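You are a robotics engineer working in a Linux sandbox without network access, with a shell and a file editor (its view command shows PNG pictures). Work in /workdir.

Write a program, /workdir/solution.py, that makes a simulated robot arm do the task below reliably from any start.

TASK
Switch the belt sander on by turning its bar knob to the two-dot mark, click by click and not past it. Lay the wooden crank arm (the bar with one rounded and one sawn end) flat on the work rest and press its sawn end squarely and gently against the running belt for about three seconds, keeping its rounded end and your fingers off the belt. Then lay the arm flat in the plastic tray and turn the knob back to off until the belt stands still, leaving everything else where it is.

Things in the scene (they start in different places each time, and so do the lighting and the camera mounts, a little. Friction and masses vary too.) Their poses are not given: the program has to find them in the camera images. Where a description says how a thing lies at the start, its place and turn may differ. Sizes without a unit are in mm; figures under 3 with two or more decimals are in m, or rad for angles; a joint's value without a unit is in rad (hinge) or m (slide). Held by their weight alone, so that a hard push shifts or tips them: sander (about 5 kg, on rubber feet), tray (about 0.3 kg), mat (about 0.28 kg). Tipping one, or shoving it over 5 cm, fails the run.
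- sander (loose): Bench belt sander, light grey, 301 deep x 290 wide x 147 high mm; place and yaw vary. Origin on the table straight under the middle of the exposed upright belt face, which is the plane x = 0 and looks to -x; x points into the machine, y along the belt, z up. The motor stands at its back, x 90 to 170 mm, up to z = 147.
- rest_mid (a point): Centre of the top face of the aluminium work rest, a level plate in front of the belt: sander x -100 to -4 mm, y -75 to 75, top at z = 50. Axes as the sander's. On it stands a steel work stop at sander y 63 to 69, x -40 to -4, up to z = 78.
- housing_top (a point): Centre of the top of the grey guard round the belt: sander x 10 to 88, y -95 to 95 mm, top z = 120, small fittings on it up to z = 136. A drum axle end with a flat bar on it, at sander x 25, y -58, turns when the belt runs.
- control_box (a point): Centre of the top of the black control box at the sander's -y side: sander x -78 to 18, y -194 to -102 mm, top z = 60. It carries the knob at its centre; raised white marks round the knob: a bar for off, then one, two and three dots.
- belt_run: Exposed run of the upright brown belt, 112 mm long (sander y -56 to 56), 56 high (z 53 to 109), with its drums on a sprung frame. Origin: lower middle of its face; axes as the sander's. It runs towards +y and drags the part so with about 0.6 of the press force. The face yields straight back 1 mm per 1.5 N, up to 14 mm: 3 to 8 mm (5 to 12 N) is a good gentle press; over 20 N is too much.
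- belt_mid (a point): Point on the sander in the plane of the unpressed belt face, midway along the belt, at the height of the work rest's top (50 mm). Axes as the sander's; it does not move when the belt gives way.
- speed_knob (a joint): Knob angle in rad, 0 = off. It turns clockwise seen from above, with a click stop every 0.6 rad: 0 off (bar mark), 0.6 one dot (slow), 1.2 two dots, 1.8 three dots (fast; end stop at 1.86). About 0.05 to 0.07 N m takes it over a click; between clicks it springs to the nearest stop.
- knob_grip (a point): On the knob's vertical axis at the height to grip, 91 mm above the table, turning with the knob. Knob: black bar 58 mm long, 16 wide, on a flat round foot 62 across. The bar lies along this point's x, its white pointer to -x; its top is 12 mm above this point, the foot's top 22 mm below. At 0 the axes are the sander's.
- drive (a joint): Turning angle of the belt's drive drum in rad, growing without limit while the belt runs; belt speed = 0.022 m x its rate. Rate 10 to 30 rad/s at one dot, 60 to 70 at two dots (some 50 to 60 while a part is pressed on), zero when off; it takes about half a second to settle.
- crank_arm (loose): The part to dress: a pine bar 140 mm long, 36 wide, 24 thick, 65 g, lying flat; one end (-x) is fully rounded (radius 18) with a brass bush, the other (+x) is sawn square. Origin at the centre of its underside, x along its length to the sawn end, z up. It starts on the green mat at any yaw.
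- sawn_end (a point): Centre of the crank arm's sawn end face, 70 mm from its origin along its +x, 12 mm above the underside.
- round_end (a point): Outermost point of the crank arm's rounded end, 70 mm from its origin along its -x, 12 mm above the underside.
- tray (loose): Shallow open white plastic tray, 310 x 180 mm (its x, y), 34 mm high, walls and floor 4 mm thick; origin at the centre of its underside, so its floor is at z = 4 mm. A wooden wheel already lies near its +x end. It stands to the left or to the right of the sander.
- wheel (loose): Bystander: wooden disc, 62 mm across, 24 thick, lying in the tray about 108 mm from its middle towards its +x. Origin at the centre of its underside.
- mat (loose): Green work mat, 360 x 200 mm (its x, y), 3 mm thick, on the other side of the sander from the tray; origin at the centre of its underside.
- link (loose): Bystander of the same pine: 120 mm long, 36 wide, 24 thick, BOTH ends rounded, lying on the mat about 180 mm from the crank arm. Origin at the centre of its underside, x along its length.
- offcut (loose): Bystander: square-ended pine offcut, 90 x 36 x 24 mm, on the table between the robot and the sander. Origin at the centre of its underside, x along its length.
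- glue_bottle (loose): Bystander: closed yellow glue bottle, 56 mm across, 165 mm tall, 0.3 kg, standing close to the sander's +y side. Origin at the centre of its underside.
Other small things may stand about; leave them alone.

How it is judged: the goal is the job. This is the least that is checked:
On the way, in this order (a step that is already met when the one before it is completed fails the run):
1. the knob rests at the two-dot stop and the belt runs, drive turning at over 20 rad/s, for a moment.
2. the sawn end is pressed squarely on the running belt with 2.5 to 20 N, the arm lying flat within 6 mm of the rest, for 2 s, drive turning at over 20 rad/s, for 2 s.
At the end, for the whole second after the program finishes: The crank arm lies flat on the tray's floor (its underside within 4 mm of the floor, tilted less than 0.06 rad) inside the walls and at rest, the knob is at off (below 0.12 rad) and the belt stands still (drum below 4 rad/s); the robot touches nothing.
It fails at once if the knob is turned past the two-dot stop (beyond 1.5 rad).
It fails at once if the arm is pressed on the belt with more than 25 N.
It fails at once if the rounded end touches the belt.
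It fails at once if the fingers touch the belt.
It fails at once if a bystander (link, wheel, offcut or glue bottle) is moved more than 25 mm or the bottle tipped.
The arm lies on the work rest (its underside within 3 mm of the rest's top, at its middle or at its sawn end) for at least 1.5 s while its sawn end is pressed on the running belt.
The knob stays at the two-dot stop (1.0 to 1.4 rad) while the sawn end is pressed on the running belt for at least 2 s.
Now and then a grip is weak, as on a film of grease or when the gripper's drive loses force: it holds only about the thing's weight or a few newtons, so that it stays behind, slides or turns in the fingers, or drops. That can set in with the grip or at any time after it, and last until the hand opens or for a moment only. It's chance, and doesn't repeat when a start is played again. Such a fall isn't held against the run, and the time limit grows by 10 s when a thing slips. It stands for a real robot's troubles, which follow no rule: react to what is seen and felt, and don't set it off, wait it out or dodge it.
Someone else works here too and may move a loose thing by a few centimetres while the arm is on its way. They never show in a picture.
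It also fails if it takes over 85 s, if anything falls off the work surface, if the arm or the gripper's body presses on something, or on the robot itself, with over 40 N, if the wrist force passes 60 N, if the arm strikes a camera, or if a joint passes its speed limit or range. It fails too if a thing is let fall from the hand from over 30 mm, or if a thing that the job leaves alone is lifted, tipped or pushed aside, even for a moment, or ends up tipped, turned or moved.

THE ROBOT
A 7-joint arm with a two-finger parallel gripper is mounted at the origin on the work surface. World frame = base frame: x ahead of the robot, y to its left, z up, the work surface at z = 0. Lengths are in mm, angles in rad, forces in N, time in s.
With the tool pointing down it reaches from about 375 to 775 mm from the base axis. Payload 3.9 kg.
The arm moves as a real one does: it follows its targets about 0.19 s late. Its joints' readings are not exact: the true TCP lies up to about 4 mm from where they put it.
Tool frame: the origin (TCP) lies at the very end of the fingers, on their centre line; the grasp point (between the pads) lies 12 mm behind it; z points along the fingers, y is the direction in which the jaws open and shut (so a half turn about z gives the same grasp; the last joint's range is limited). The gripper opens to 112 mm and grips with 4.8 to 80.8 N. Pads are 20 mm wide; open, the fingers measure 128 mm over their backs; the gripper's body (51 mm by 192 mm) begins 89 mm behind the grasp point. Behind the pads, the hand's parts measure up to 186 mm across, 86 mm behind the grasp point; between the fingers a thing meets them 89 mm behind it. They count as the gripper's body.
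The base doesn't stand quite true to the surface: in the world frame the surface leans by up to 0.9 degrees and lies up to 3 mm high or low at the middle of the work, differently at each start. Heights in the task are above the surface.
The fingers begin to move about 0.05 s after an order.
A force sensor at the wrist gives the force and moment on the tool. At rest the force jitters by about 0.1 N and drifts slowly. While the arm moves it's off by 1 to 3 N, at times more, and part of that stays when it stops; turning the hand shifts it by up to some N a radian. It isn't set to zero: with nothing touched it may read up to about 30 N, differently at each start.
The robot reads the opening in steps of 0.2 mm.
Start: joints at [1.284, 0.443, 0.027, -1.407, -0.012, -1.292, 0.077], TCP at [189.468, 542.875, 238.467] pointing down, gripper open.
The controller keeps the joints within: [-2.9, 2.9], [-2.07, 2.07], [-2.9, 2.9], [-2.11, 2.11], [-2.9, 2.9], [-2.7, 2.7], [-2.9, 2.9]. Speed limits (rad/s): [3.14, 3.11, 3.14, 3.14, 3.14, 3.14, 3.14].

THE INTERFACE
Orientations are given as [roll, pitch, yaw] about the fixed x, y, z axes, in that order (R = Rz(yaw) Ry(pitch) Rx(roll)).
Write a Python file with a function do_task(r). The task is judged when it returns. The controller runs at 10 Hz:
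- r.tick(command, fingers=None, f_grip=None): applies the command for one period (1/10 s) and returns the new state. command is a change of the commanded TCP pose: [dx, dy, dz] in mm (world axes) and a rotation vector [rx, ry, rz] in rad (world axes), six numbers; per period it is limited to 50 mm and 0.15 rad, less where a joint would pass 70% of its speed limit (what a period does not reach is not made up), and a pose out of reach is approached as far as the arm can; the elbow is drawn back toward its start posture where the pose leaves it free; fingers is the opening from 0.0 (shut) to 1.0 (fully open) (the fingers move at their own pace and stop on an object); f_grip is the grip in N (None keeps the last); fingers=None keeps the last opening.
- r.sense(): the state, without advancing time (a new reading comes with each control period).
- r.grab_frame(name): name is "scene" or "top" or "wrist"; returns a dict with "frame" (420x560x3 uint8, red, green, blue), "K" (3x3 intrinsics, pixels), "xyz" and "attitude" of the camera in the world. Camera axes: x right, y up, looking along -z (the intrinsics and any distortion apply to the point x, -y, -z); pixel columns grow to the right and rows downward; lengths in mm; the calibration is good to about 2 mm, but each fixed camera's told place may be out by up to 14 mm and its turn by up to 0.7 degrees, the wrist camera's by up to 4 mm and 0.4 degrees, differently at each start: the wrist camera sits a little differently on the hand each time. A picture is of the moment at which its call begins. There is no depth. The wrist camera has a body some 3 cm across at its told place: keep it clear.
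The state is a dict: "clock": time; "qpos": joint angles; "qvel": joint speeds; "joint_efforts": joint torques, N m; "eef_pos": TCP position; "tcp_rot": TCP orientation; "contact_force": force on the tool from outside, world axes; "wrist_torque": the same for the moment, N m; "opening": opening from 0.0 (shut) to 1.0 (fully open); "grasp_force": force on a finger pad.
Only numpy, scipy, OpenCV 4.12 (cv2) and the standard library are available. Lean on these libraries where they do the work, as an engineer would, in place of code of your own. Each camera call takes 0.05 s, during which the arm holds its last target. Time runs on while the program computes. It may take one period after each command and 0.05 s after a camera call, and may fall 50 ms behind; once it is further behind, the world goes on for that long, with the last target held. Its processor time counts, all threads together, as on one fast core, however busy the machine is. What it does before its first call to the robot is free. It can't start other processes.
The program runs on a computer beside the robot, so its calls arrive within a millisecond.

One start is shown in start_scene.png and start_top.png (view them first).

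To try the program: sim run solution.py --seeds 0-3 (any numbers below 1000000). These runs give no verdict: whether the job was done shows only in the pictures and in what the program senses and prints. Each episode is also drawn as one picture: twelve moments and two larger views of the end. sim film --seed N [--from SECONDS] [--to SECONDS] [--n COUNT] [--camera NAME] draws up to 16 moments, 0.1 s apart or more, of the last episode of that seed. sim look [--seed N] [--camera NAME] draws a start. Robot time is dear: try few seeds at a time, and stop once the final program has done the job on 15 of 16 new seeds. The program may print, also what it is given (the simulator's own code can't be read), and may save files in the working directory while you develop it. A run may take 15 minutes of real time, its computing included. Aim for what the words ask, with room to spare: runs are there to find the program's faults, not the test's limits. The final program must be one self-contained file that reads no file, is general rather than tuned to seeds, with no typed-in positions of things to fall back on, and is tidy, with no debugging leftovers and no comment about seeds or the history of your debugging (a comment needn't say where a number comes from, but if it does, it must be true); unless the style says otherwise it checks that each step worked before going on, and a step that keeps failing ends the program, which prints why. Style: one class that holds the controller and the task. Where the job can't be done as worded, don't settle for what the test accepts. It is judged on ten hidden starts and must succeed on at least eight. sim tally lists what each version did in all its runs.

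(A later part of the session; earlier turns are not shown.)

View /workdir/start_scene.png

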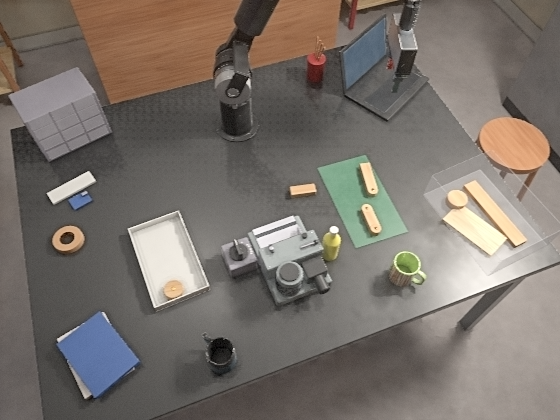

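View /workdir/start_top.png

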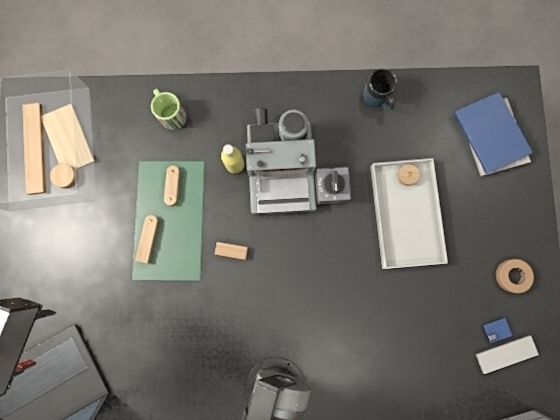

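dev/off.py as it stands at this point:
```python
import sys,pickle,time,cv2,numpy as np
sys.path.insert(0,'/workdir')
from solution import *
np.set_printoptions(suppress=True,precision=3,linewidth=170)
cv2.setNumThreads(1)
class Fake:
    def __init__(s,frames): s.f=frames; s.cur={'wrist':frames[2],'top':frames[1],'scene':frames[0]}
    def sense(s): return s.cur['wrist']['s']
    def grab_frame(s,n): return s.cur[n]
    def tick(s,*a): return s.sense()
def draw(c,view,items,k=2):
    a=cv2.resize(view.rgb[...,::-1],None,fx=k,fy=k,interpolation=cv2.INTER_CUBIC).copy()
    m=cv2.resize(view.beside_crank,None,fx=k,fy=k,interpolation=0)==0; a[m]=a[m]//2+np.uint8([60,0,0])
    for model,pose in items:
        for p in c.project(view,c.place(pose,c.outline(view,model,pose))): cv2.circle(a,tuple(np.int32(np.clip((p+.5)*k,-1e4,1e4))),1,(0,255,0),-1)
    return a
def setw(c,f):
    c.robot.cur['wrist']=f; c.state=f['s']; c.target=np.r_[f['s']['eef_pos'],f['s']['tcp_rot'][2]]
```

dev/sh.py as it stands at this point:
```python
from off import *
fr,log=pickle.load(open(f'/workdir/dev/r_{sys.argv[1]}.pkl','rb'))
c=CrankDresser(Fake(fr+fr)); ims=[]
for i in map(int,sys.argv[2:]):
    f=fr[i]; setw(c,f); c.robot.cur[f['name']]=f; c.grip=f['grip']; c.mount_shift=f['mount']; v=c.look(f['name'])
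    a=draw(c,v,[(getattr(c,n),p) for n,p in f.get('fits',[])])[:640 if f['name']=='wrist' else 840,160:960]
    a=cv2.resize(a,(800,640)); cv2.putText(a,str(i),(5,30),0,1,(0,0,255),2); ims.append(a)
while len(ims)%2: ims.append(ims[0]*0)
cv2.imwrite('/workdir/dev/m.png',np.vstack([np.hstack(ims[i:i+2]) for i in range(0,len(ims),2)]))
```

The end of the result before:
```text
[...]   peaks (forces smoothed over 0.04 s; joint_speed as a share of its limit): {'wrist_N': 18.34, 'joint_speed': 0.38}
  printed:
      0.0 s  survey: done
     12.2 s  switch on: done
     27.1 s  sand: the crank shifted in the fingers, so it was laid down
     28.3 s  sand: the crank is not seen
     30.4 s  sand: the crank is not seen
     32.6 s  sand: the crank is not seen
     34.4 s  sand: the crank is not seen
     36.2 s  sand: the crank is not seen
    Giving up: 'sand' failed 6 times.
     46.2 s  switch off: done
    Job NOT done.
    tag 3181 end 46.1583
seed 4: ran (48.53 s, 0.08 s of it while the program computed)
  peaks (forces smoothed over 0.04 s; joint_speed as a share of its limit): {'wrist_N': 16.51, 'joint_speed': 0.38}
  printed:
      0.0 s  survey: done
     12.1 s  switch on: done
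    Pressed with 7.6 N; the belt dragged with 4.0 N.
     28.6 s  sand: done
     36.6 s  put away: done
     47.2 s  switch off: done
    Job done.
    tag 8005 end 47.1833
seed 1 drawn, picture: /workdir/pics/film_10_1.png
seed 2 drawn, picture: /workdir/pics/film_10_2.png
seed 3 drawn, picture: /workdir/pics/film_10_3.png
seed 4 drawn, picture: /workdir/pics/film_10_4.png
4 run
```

```bash
cd /workdir/dev; for t in 951 266 3181 8005; do echo == $t; awk '$1+0>12' r_$t.txt | cut -c1-150 | grep -v "move None" ; done
```

```text
== 951
 14.9   #9 fit crank_model [507.95 368.32   5.16] 1.351 [0.8 1.  0.4 0.8]
 14.9   #9 fit crank_model [508.56 370.12   6.25] 4.494 [1.  0.7 1.  1. ]
 16.1   #10 fit crank_model [508.28 370.44   6.15] 4.503 [ 1.  1.  1. nan]
 17.0- 17.5 close_on None hand [508.38 370.65  12.37  -1.78] gf 55 op 35.5
 17.5   #11 fit crank_model [507.77 370.66   3.6 ] -1.783 [ 1.  1.  1. nan]
 17.5- 17.5 see_grip [ 0.12 -0.59 -8.77 -0.  ] hand [508.38 370.65  12.37  -1.78] gf 55 op 35.5
 18.4   #12 fit crank_model [508.76 370.2   35.45] -1.793 [ 1.  1.  1. nan]
 18.4- 18.4 see_grip [ 0.17  0.67 -4.57 -0.01] hand [508.14 370.5   40.02  -1.78] gf 55 op 35.5
 18.4- 22.3 touch_down None hand [508.48 370.75  12.41  -1.78] gf 55 op 35.5
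 23.9   #13 fit crank_model [507.96 368.51   4.96] 1.342 [1.  1.  0.4 0.6]
 23.9   #13 fit crank_model [508.75 370.09   6.65] 4.497 [1.  0.9 1.  0.9]
 25.2   #14 fit crank_model [508.72 370.43   7.02] 4.496 [ 1.  1.  1. nan]
 26.1- 26.6 close_on None hand [509.32 370.31  13.97  -1.79] gf 55 op 35.5
 26.6   #15 fit crank_model [509.97 370.14   8.08] -1.793 [ 1.  1.  1. nan]
 26.6- 26.6 see_grip [ 0.03  0.66 -5.89 -0.  ] hand [509.32 370.31  13.97  -1.79] gf 55 op 35.5
 27.5   #16 fit crank_model [509.82 369.41  35.21] -1.790 [ 1.  1.  1. nan]
 27.5- 27.5 see_grip [-0.06  0.51 -5.79 -0.  ] hand [509.31 369.46  41.    -1.79] gf 55 op 35.5
 30.7   #17 fit sander_model [487.67  71.71   1.35] 0.122 [0.4 nan 1.  1.  0.9 1.  0.9 1.  0.  1.  0.5 0.1 0.4 0.8 1.  1.  1.  1.  1.  1. ]
 30.7   #18 fit crank_model [386.6   58.28 131.83] 0.117 [ 1.  1.  1. nan]
 30.7- 30.7 see_grip [-1.27  0.41 -7.15  0.  ] hand [387.9   58.02 138.98   0.12] gf 55 op 35.5
 32.0   #19 fit sander_model [487.82  71.     1.06] 0.121 [0.  nan 1.  1.  1.  1.  0.3 nan 0.  1.  nan 0.3 0.4 0.8 1.  1.  1.  1.  1.  1. ]
 32.0   #20 fit crank_model [409.54  62.71  58.85] 0.121 [ 1.  1.  1. nan]
 32.0- 32.0 see_grip [-0.58  0.3  -6.88 -0.  ] hand [410.15  62.48  65.72   0.12] gf 55 op 35.5
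 32.0- 33.5 touch_down None hand [409.13  61.61  62.59   0.12] gf 55 op 35.5
 33.5   #21 fit crank_model [408.78  61.67  55.47] 0.124 [ 1.  1.  1. nan]
 33.5- 33.5 see_grip [-0.34  0.1  -7.13  0.  ] hand [409.13  61.61  62.59   0.12] gf 55 op 35.5
 33.5- 39.4 press None hand [408.18  61.59  71.25   0.12] gf 55 op 35.5
 40.2   #22 fit crank_model [406.5   61.8   92.25] 0.122 [ 1.  1.  1. nan]
 40.2- 40.2 see_grip [-1.04  0.23 -6.57  0.  ] hand [407.56  61.69  98.82   0.12] gf 55 op 35.5
 42.9   #23 fit tray_model [ 387.73 -327.65    2.48] -0.004 [ 1.  1.  1. nan]
 42.9   #24 fit crank_model [ 384.74 -323.15  108.99] -0.013 [ 1.  1.  1. nan]
 42.9- 42.9 see_grip [ 0.06  0.06 -8.72  0.  ] hand [ 384.68 -323.21  117.71   -0.01] gf 55 op 35.5
 44.4- 45.8 touch_down None hand [ 336.31 -326.8    17.44   -0.  ] gf 55 op 35.5
 47.6   #25 fit crank_model [ 337.31 -326.93    6.02] 3.139 [1.  1.  0.4 0.4]
 47.6   #25 fit crank_model [ 335.81 -326.86    7.67] 6.279 [1. 1. 1. 1.]
 49.8   #26 fit sander_model [486.06  70.72   1.99] 0.121 [0.9 0.9 0.5 0.8 0.9 0.2 0.4 1.  0.  1.  0.7 0.8 0.6 0.8 1.  1.  1.  1.  1.  1. ]
 47.6- 49.8 inspect_knob 2 hand [475.24 -64.94 167.2    0.12] gf 0 op 99.9
 51.9   #27 fit sander_model [487.76  72.25   0.86] 0.114 [1.  1.  nan nan nan nan nan nan nan nan 0.6 0.5 0.6 0.9 1.  0.4 0.4 0.9 1.  1. ]
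 51.9   #27 fit sander_model [487.82  72.27   0.8 ] 0.113 [1.  1.  nan nan nan nan nan nan nan nan 0.5 0.6 0.6 0.9 1.  0.4 0.4 0.9 1.  1. ]
 53.9   #28 fit sander_model [485.97  70.65   1.87] 0.121 [0.8 0.9 0.8 0.9 1.  0.2 0.4 1.  0.1 1.  0.7 0.9 0.6 0.8 1.  1.  1.  1.  1.  1. ]
 52.1- 53.9 inspect_knob 2 hand [475.17 -65.1  169.36   0.12] gf 0 op 99.9
 55.6   #29 fit sander_model [487.65  72.35   0.76] 0.114 [1.  1.  nan nan 1.  nan nan nan nan nan 0.8 0.5 0.4 0.9 1.  0.4 0.5 0.9 1.  1. ]
 56.7- 57.4 close_on None hand [474.88 -77.69  80.86  -1.09] gf 9 op 15.9
 61.7   #30 fit sander_model [485.99  70.68   1.98] 0.120 [1.  0.9 0.8 0.8 1.  0.2 0.4 1.  0.  1.  1.  1.  0.6 0.8 1.  1.  1.  1.  1.  1. ]
 60.9- 61.7 inspect_knob 0 hand [473.24 -63.35 165.39   0.12] gf 0 op 99.9
 61.7- 62.2 belt_runs False hand [473.4  -63.12 166.5    0.11] gf 0 op 99.9
== 266
 16.0   #9 fit crank_model [407.54 403.56   3.73] 0.534 [0.8 1.  0.4 0.7]
 16.0   #9 fit crank_model [408.71 404.14   4.57] 3.674 [1.  0.8 1.  0.7]
 19.4   #10 fit crank_model [407.4  403.84   5.22] 3.670 [ 1.  1. nan  1.]
 20.8- 21.3 close_on None hand [407.46 404.02  11.64   0.53] gf 55 op 35.8
 21.3   #11 fit crank_model [407.41 404.12  10.78] -2.612 [ 1.  1. nan  1.]
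 21.3- 21.3 see_grip [ 0.01  0.1  -0.86 -3.14] hand [407.46 404.02  11.64   0.53] gf 55 op 35.8
 22.3- 25.1 touch_down None hand [407.97 404.55  11.39   0.28] gf 55 op 35.8
 29.1   #12 fit crank_model [408.31 404.33   3.6 ] 0.292 [1.  1.  0.3 0.5]
 29.1   #12 fit crank_model [409.51 404.6    4.42] 3.430 [1.  1.  1.  0.6]
 30.5   #13 fit crank_model [410.1  405.45   4.45] 3.431 [0.9 1.  1.  nan]
 31.5- 32.0 close_on None hand [409.8  405.21  10.74   3.43] gf 55 op 35.8
 32.0   #14 fit crank_model [411.02 405.81   9.09] 3.428 [ 1.  1.  1. nan]
 32.0- 32.0 see_grip [-1.34 -0.23 -1.65 -0.  ] hand [409.8  405.21  10.74   3.43] gf 55 op 35.8
 32.9   #15 fit crank_model [411.66 406.4   36.72] 3.428 [ 1.  1.  1. nan]
 32.9- 32.9 see_grip [-1.54 -0.22 -1.95 -0.  ] hand [410.24 405.75  38.67   3.43] gf 55 op 35.8
 36.5   #16 fit sander_model [594.5   59.86  -0.29] -0.086 [nan nan nan 0.9 0.9 0.8 0.1 1.  1.  0.  0.9 0.5 0.4 0.7 1.  1.  1.  1.  1.  1. ]
 36.5   #17 fit crank_model [467.87  68.98  89.21] -0.090 [ 1.  1.  1. nan]
 36.5- 36.5 see_grip [-1.99 -1.28 -7.08 -0.01] hand [469.96  70.09  96.28  -0.08] gf 55 op 35.8
 37.9   #18 fit sander_model [594.62  59.39   0.28] -0.088 [1.  nan 1.  0.9 0.9 0.7 0.2 nan 0.  1.  nan 0.2 0.3 0.5 1.  1.  1.  1.  1.  1. ]
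 37.9   #19 fit crank_model [516.64  67.25  68.92] -0.084 [ 1.  1.  1. nan]
 37.9- 37.9 see_grip [-2.26 -1.22 -7.14 -0.01] hand [518.99  68.29  76.06  -0.08] gf 55 op 35.8
 37.9- 41.5 touch_down None hand [519.37  67.59  54.57  -0.08] gf 55 op 35.8
 41.5   #20 fit crank_model [517.45  67.43  52.7 ] -0.083 [ 1.  1.  1. nan]
 41.5- 41.5 see_grip [-1.9  -0.32 -1.87 -0.  ] hand [519.37  67.59  54.57  -0.08] gf 55 op 35.8
 43.5   #21 fit crank_model [519.6   66.14  50.25] 3.064 [1.  0.9 0.3 0.6]
 43.5   #21 fit crank_model [518.38  66.32  50.85] 6.205 [1.  1.  1.  0.8]
 44.6   #22 fit crank_model [518.1   66.77  50.93] 6.201 [ 1.  1.  1. nan]
 45.6- 46.1 close_on None hand [518.26  67.48  57.61  -0.08] gf 55 op 35.8
 46.1   #23 fit crank_model [517.86  67.13  53.18] -0.086 [ 1.  1.  1. nan]
 46.1- 46.1 see_grip [-0.37 -0.38 -4.43 -0.  ] hand [518.26  67.48  57.61  -0.08] gf 55 op 35.8
 46.1   #24 fit sander_model [594.44  59.16   0.43] -0.087 [nan nan 1.  0.9 0.9 0.6 0.6 nan 0.  1.  nan 0.2 0.2 nan 1.  1.  1.  1.  1.  1. ]
 46.1   #25 fit crank_model [517.88  67.18  53.38] -0.086 [ 1.  1.  1. nan]
 46.1- 46.1 see_grip [-0.35 -0.33 -4.24 -0.  ] hand [518.26  67.48  57.61  -0.08] gf 55 op 35.8
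 47.0   #26 fit sander_model [594.49  59.21   0.54] -0.088 [1.  nan 1.  1.  0.9 0.7 0.6 nan 0.  0.7 nan 0.3 0.2 nan 1.  1.  1.  1.  1.  1. ]
 47.0   #27 fit crank_model [515.72  65.69  58.63] -0.086 [ 1.  1.  1. nan]
 47.0- 47.0 see_grip [-0.33 -0.64 -4.8   0.  ] hand [516.1   66.3   63.43  -0.09] gf 55 op 35.8
 47.0- 49.3 touch_down None hand [516.07  66.32  57.53  -0.09] gf 55 op 35.8
 49.3   #28 fit crank_model [515.69  65.97  53.07] -0.090 [1.  0.9 1.  nan]
 49.3- 49.3 see_grip [-0.35 -0.38 -4.47 -0.  ] hand [516.07  66.32  57.53  -0.09] gf 55 op 35.8
 49.3- 55.2 press None hand [514.65  66.1   66.26  -0.09] gf 55 op 35.8
 56.0   #29 fit crank_model [513.3   65.72  84.87] -0.094 [ 1.  1.  1. nan]
 56.0- 56.0 see_grip [-0.4  -1.11 -8.84 -0.01] hand [513.79  66.8   93.71  -0.09] gf 55 op 35.8
 56.0- 60.0 touch_down None hand [514.01  67.13  57.5   -0.09] gf 55 op 35.8
 61.6   #30 fit crank_model [515.54  65.85  50.73] 3.057 [1.  0.9 0.4 0.6]
 61.6   #30 fit crank_model [514.03  66.06  51.45] 6.199 [1. 1. 1. 1.]
 62.8   #31 fit crank_model [513.86  66.29  51.46] 6.196 [1.  0.9 1.  nan]
 63.7- 64.2 close_on None hand [514.13  66.89  58.25  -0.09] gf 55 op 35.8
 64.2   #32 fit crank_model [513.63  66.44  53.03] -0.087 [ 1.  1.  1. nan]
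 64.2- 64.2 see_grip [-0.45 -0.49 -5.22  0.  ] hand [514.13  66.89  58.25  -0.09] gf 55 op 35.8
 65.1   #33 fit crank_model [513.06  65.95  75.89] -0.092 [ 1.  1.  1. nan]
 65.1- 65.1 see_grip [-0.53 -1.12 -9.41 -0.  ] hand [513.69  67.02  85.3   -0.09] gf 55 op 35.8
 65.1- 69.0 touch_down None hand [513.98  66.66  58.17  -0.09] gf 55 op 35.8
 70.6   #34 fit crank_model [515.32  65.13  49.87] 3.058 [1.  0.9 0.3 0.6]
 70.6   #34 fit crank_model [513.88  65.31  50.88] 6.202 [1. 1. 1. 1.]
 71.8   #35 fit crank_model [513.69  65.68  50.83] 6.197 [ 1.  1.  1. nan]
 72.7- 73.2 close_on None hand [513.97  66.27  57.63  -0.09] gf 55 op 35.8
 73.2   #36 fit crank_model [513.51  65.83  53.14] -0.087 [1.  0.9 1.  nan]
 73.2- 73.2 see_grip [-0.43 -0.47 -4.49 -0.  ] hand [513.97  66.27  57.63  -0.09] gf 55 op 35.8
 74.1   #37 fit crank_model [512.96  64.64  76.02] -0.093 [ 1.  1.  1. nan]
 74.1- 74.1 see_grip [-0.47 -1.21 -8.7  -0.  ] hand [513.54  65.8   84.73  -0.09] gf 55 op 35.8
 74.1- 78.1 touch_down None hand [513.84  65.88  57.51  -0.09] gf 55 op 35.8
 79.7   #38 fit crank_model [515.07  64.43  49.98] 3.059 [1.  1.  0.4 0.6]
 79.7   #38 fit crank_model [513.77  64.57  50.71] 6.202 [1. 1. 1. 1.]
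 80.9   #39 fit crank_model [513.44  64.94  50.67] 6.198 [ 1.  1.  1. nan]
 81.8- 82.3 close_on None hand [513.75  65.46  57.47  -0.08] gf 55 op 35.8
 82.3   #40 fit crank_model [513.3   65.11  53.15] -0.087 [1.  0.9 1.  nan]
 82.3- 82.3 see_grip [-0.42 -0.38 -4.32 -0.  ] hand [513.75  65.46  57.47  -0.08] gf 55 op 35.8
 83.2   #41 fit crank_model [512.77  64.01  76.24] -0.094 [ 1.  1.  1. nan]
 83.2- 83.2 see_grip [-0.44 -1.1  -8.33 -0.01] hand [513.3   65.07  84.57  -0.09] gf 55 op 35.8
== 3181
 15.2   #9 fit crank_model [547.3  357.93   6.12] 2.833 [1. 1. 1. 1.]
 15.2   #9 fit crank_model [545.73 358.55   4.9 ] 5.972 [1.  1.  0.5 0.6]
 16.5   #10 fit crank_model [547.54 358.46   6.27] 2.832 [ 1.  1.  1. nan]
 17.5- 18.0 close_on None hand [547.23 358.45  12.57   2.83] gf 55 op 35.8
 18.0   #11 fit crank_model [548.34 358.41   6.35] 2.832 [ 1.  1.  1. nan]
 18.0- 18.0 see_grip [-1.08 -0.3  -6.22  0.  ] hand [547.23 358.45  12.57   2.83] gf 55 op 35.8
 18.9   #12 fit crank_model [548.86 358.76  33.9 ] 2.832 [ 1.  1.  1. nan]
 18.9- 18.9 see_grip [-1.11 -0.32 -6.51  0.  ] hand [547.7  358.8   40.41   2.83] gf 55 op 35.8
 22.3   #13 fit sander_model [559.88  13.46  -2.95] 0.035 [nan nan nan 0.5 0.9 0.8 0.  1.  0.8 0.  1.  0.5 0.3 1.  1.  1.  1.  0.9 0.9 0.6]
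 22.3   #14 fit crank_model [432.22   7.48  82.53] 0.037 [ 1.  1.  1. nan]
 22.3- 22.3 see_grip [ -1.75  -0.87 -10.79  -0.  ] hand [433.93   8.42  93.33   0.04] gf 55 op 35.8
 23.7   #15 fit sander_model [559.72  13.13  -1.36] 0.035 [1.  nan 1.  0.9 0.9 0.7 0.4 nan 0.5 0.2 nan 0.2 0.4 0.6 1.  1.  1.  1.  1.  1. ]
 23.7   #16 fit crank_model [481.97  11.69  66.2 ] 0.038 [1.  0.9 1.  nan]
 23.7- 23.7 see_grip [-1.73 -0.3  -7.22  0.  ] hand [483.69  12.05  73.42   0.04] gf 55 op 35.8
 23.7- 26.4 touch_down None hand [482.87  11.43  58.92   0.04] gf 55 op 35.8
 26.4   #17 fit crank_model [481.53  11.07  51.26] 0.037 [ 1.  1.  1. nan]
 26.4- 26.4 see_grip [-1.36 -0.31 -7.66  0.  ] hand [482.87  11.43  58.92   0.04] gf 55 op 35.8
 28.3   #18 fit crank_model [481.09  11.13  48.57] 0.039 [1. 1. 1. 0.]
 28.3   #18 fit crank_model [469.5   10.44  48.56] 3.192 [0.8 0.7 0.8 0.2]
 29.1   #19 fit crank_model [481.2   11.17  48.09] 0.036 [1.  0.7 1.  0.1]
 29.1   #19 fit crank_model [467.41  10.52  48.62] 3.189 [0.7 0.7 1.  0.2]
 29.1   #20 fit crank_model [436.23   4.2    1.65] -0.143 [0.5 0.7 0.8 0.8]
 29.1   #20 fit crank_model [441.74   2.33   1.64] 3.041 [0.8 0.7 0.8 0.2]
 30.4   #21 fit crank_model [503.98  12.11  48.27] 0.029 [0.9 0.6 1.  0.2]
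 30.4   #21 fit crank_model [465.57  10.61  47.63] 3.177 [0.8 0.8 0.5 0.3]
 31.7   #22 fit crank_model [582.28 176.79   1.61] 1.199 [0.1 0.6 0.  0. ]
 31.7   #22 fit crank_model [591.47 198.88   1.63] 4.329 [0.6 0.1 0.5 0. ]
 31.7   #22 fit crank_model [481.75  11.69  47.86] 0.030 [1.  0.8 1.  0.2]
 31.7   #22 fit crank_model [483.64  11.85  48.25] 3.171 [0.7 0.9 0.  0.6]
 31.7   #24 fit crank_model [467.8    6.49  48.72] -0.000 [0.8 1.  1.  0.4]
 31.7   #24 fit crank_model [477.66   6.26  48.58] 3.147 [1.  0.8 1.  0.3]
 32.6   #25 fit crank_model [481.17  11.36  48.57] 0.032 [1.  0.7 1.  0.1]
 32.6   #25 fit crank_model [467.46  10.92  49.15] 3.174 [0.5 0.7 0.8 0.3]
 33.6   #26 fit crank_model [481.21  11.44  48.64] 0.034 [1.  0.7 1.  0.1]
 33.6   #26 fit crank_model [465.56  10.89  48.82] 3.178 [0.6 0.7 0.8 0.3]
 33.6   #27 fit crank_model [442.13   1.91   1.68] -0.105 [0.5 0.7 0.3 0.8]
 33.6   #27 fit crank_model [443.47   1.25   1.69] 3.029 [0.6 0.6 1.  0.2]
 33.6   #28 fit crank_model [467.98   6.5   48.68] -0.007 [0.8 1.  1.  0.4]
 33.6   #28 fit crank_model [477.28   6.48  48.49] 3.141 [1.  0.8 1.  0.4]
 33.6   #28 fit crank_model [546.03 163.19   1.9 ] -0.112 [0.9 0.4 0.8 0. ]
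 33.6   #28 fit crank_model [594.29 157.93   1.03] 3.020 [0.3 0.8 1.  0. ]
 34.4   #29 fit crank_model [481.31  11.3   48.42] 0.036 [1.  0.8 1.  0. ]
 34.4   #29 fit crank_model [467.09  10.95  48.69] 3.172 [0.5 0.7 0.7 0.3]
 35.4   #30 fit crank_model [481.24  11.32  48.36] 0.034 [1.  0.8 1.  0. ]
 35.4   #30 fit crank_model [465.52  10.85  48.67] 3.176 [0.6 0.8 0.6 0.2]
 35.4   #31 fit crank_model [442.42   1.57   1.65] -0.058 [0.5 0.6 0.3 0.7]
 35.4   #31 fit crank_model [443.73   1.51   1.69] 3.079 [0.6 0.5 1.  0.2]
 35.4   #32 fit crank_model [468.19   6.43  48.73] 0.001 [0.8 1.  1.  0.5]
 35.4   #32 fit crank_model [477.14   6.34  48.63] 3.146 [1.  0.8 1.  0.4]
 36.2   #33 fit crank_model [481.25  11.27  48.76] 0.036 [1.  0.7 1.  0.1]
 36.2   #33 fit crank_model [467.93  10.96  49.35] 3.182 [0.5 0.7 0.8 0.2]
 37.7   #34 fit sander_model [557.88  12.92  -0.4 ] 0.039 [1.  0.8 0.8 0.8 1.  0.1 0.5 1.  0.5 0.5 0.7 0.8 0.7 0.7 1.  1.  1.  1.  1.  1. ]
 36.4- 37.7 inspect_knob 2 hand [ 533.74 -119.33  163.5     0.03] gf 0 op 99.9
 39.6   #35 fit sander_model [555.97  13.89   0.03] 0.058 [1.  nan nan nan 1.  nan nan nan nan nan 0.9 0.1 0.5 1.  1.  0.4 0.4 0.8 0.8 1. ]
 40.7- 41.4 close_on None hand [ 533.55 -135.46   80.14   -1.14] gf 9 op 16.1
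 45.7   #36 fit sander_model [558.1   12.73  -0.52] 0.037 [1.  0.9 0.8 0.8 1.  0.8 0.5 1.  0.5 0.4 0.9 0.8 0.3 0.7 1.  1.  1.  0.8 1.  1. ]
 44.9- 45.7 inspect_knob 0 hand [ 533.64 -120.52  164.93    0.06] gf 0 op 99.9
 45.7- 46.2 belt_runs False hand [ 533.91 -120.35  166.11    0.06] gf 0 op 99.9
== 8005
 14.6   #9 fit crank_model [455.85 319.63   7.92] 0.853 [1. 1. 1. 1.]
 14.6   #9 fit crank_model [456.96 320.8    6.7 ] 3.993 [1.  1.  0.5 0.6]
 15.6   #10 fit crank_model [456.09 319.53   8.26] 0.851 [ 1.  1.  1. nan]
 16.6- 17.1 close_on None hand [455.71 319.42  14.53   0.85] gf 55 op 35.8
 17.1   #11 fit crank_model [457.04 320.87   9.07] 0.851 [ 1.  1.  1. nan]
 17.1- 17.1 see_grip [ 1.96 -0.05 -5.46 -0.  ] hand [455.71 319.42  14.53   0.85] gf 55 op 35.8
 18.0   #12 fit crank_model [457.56 321.26  36.82] 0.850 [ 1.  1.  1. nan]
 18.0- 18.0 see_grip [ 1.96  0.01 -5.62 -0.  ] hand [456.27 319.78  42.44   0.85] gf 55 op 35.8
 20.1   #13 fit sander_model [665.49  17.01   2.42] -0.082 [nan nan nan 0.8 0.9 0.8 0.5 1.  1.  0.2 0.8 0.4 0.4 0.8 0.9 1.  1.  1.  1.  1. ]
 20.1   #14 fit crank_model [540.33  26.9   91.9 ] -0.083 [ 1.  1.  1. nan]
 20.1- 20.1 see_grip [ 1.81  0.13 -6.1   0.  ] hand [538.51  26.93  98.01  -0.08] gf 55 op 35.8
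 21.3   #15 fit sander_model [665.44  16.1    2.58] -0.085 [0.  nan 0.  0.9 0.9 0.9 0.6 nan 0.  1.  nan 0.2 0.3 nan 1.  1.  1.  1.  1.  1. ]
 21.3   #16 fit crank_model [588.16  23.66  58.45] -0.082 [ 1.  1.  1. nan]
 21.3- 21.3 see_grip [ 2.21  0.01 -6.59  0.  ] hand [585.95  23.83  65.04  -0.08] gf 55 op 35.8
 21.3- 23.1 touch_down None hand [586.95  23.16  61.55  -0.08] gf 55 op 35.8
 23.1   #17 fit crank_model [588.77  22.92  55.34] -0.084 [ 1.  1.  1. nan]
 23.1- 23.1 see_grip [ 1.83 -0.09 -6.21  0.  ] hand [586.95  23.16  61.55  -0.08] gf 55 op 35.8
 23.1- 28.6 press None hand [585.25  22.16  70.27  -0.08] gf 55 op 35.8
 29.4   #18 fit crank_model [586.11  22.74  91.2 ] -0.084 [ 1.  1.  1. nan]
 29.4- 29.4 see_grip [ 1.71 -0.07 -6.67  0.  ] hand [584.41  22.96  97.87  -0.09] gf 55 op 35.8
 31.9   #19 fit tray_model [ 555.71 -352.14    4.07] -0.050 [ 1.  1.  1. nan]
 31.9   #20 fit crank_model [ 552.72 -346.63  111.89] -0.071 [ 1.  1.  1. nan]
 31.9- 31.9 see_grip [ 1.45 -0.23 -8.07  0.  ] hand [ 551.29 -346.3   119.96   -0.07] gf 55 op 35.8
 33.3- 35.1 touch_down None hand [ 503.66 -349.26   16.61   -0.05] gf 55 op 35.8
 36.6   #21 fit crank_model [ 506.59 -349.32    7.3 ] 3.092 [1.  1.  0.5 0.7]
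 36.6   #21 fit crank_model [ 505.05 -349.17    8.41] 6.235 [1. 1. 1. 1.]
 38.5   #22 fit sander_model [662.82  15.95   2.12] -0.082 [0.  1.  0.8 1.  1.  0.4 0.5 1.  0.9 1.  0.3 0.9 0.7 0.8 1.  1.  1.  1.  1.  1. ]
 36.6- 38.5 inspect_knob 2 hand [ 624.71 -114.18  168.92   -0.09] gf 0 op 99.9
 40.6   #23 fit sander_model [662.59  17.44   3.54] -0.070 [1.  1.  nan nan 1.  nan nan nan nan nan 0.5 0.2 0.7 0.6 1.  0.4 0.5 0.8 0.8 1. ]
 41.7- 42.4 close_on None hand [ 622.09 -127.49   82.58   -1.27] gf 9 op 15.9
 46.7   #24 fit sander_model [663.14  15.92   2.  ] -0.085 [0.2 1.  0.8 1.  1.  0.6 0.6 1.  0.3 1.  0.9 0.8 0.3 0.8 1.  1.  1.  1.  1.  1. ]
 45.9- 46.7 inspect_knob 0 hand [ 623.37 -112.94  168.74   -0.07] gf 0 op 99.9
 46.7- 47.2 belt_runs False hand [ 623.62 -112.88  170.02   -0.07] gf 0 op 99.9
```

```bash
cd /workdir/dev; cat > z.py <<'E'
from off import *
rows=[]
for t,ids in (('266',[14,15,17,20,28,29]),('951',[11,12,15,18,21,24])):
    fr,log=pickle.load(open(f'r_{t}.pkl','rb'))
    up=lambda a:cv2.resize(a,None,fx=3,fy=3,interpolation=cv2.INTER_CUBIC)
    rows.append(np.hstack([up(fr[i]['frame'][135:300,270:365,::-1]) for i in ids]))
    w=[np.clip((fr[i]['frame'][135:300,270:365,0].astype(int)-fr[i]['frame'][135:300,270:365,2])*2+60,0,255).astype('u1') for i in ids]
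    rows.append(np.hstack([up(a)[...,None].repeat(3,2) for a in w]))
cv2.imwrite('a.png',np.vstack(rows))
E
python3 z.py; python3 sh.py 3181 18 19
```

View /workdir/dev/a.png

View /workdir/dev/m.png

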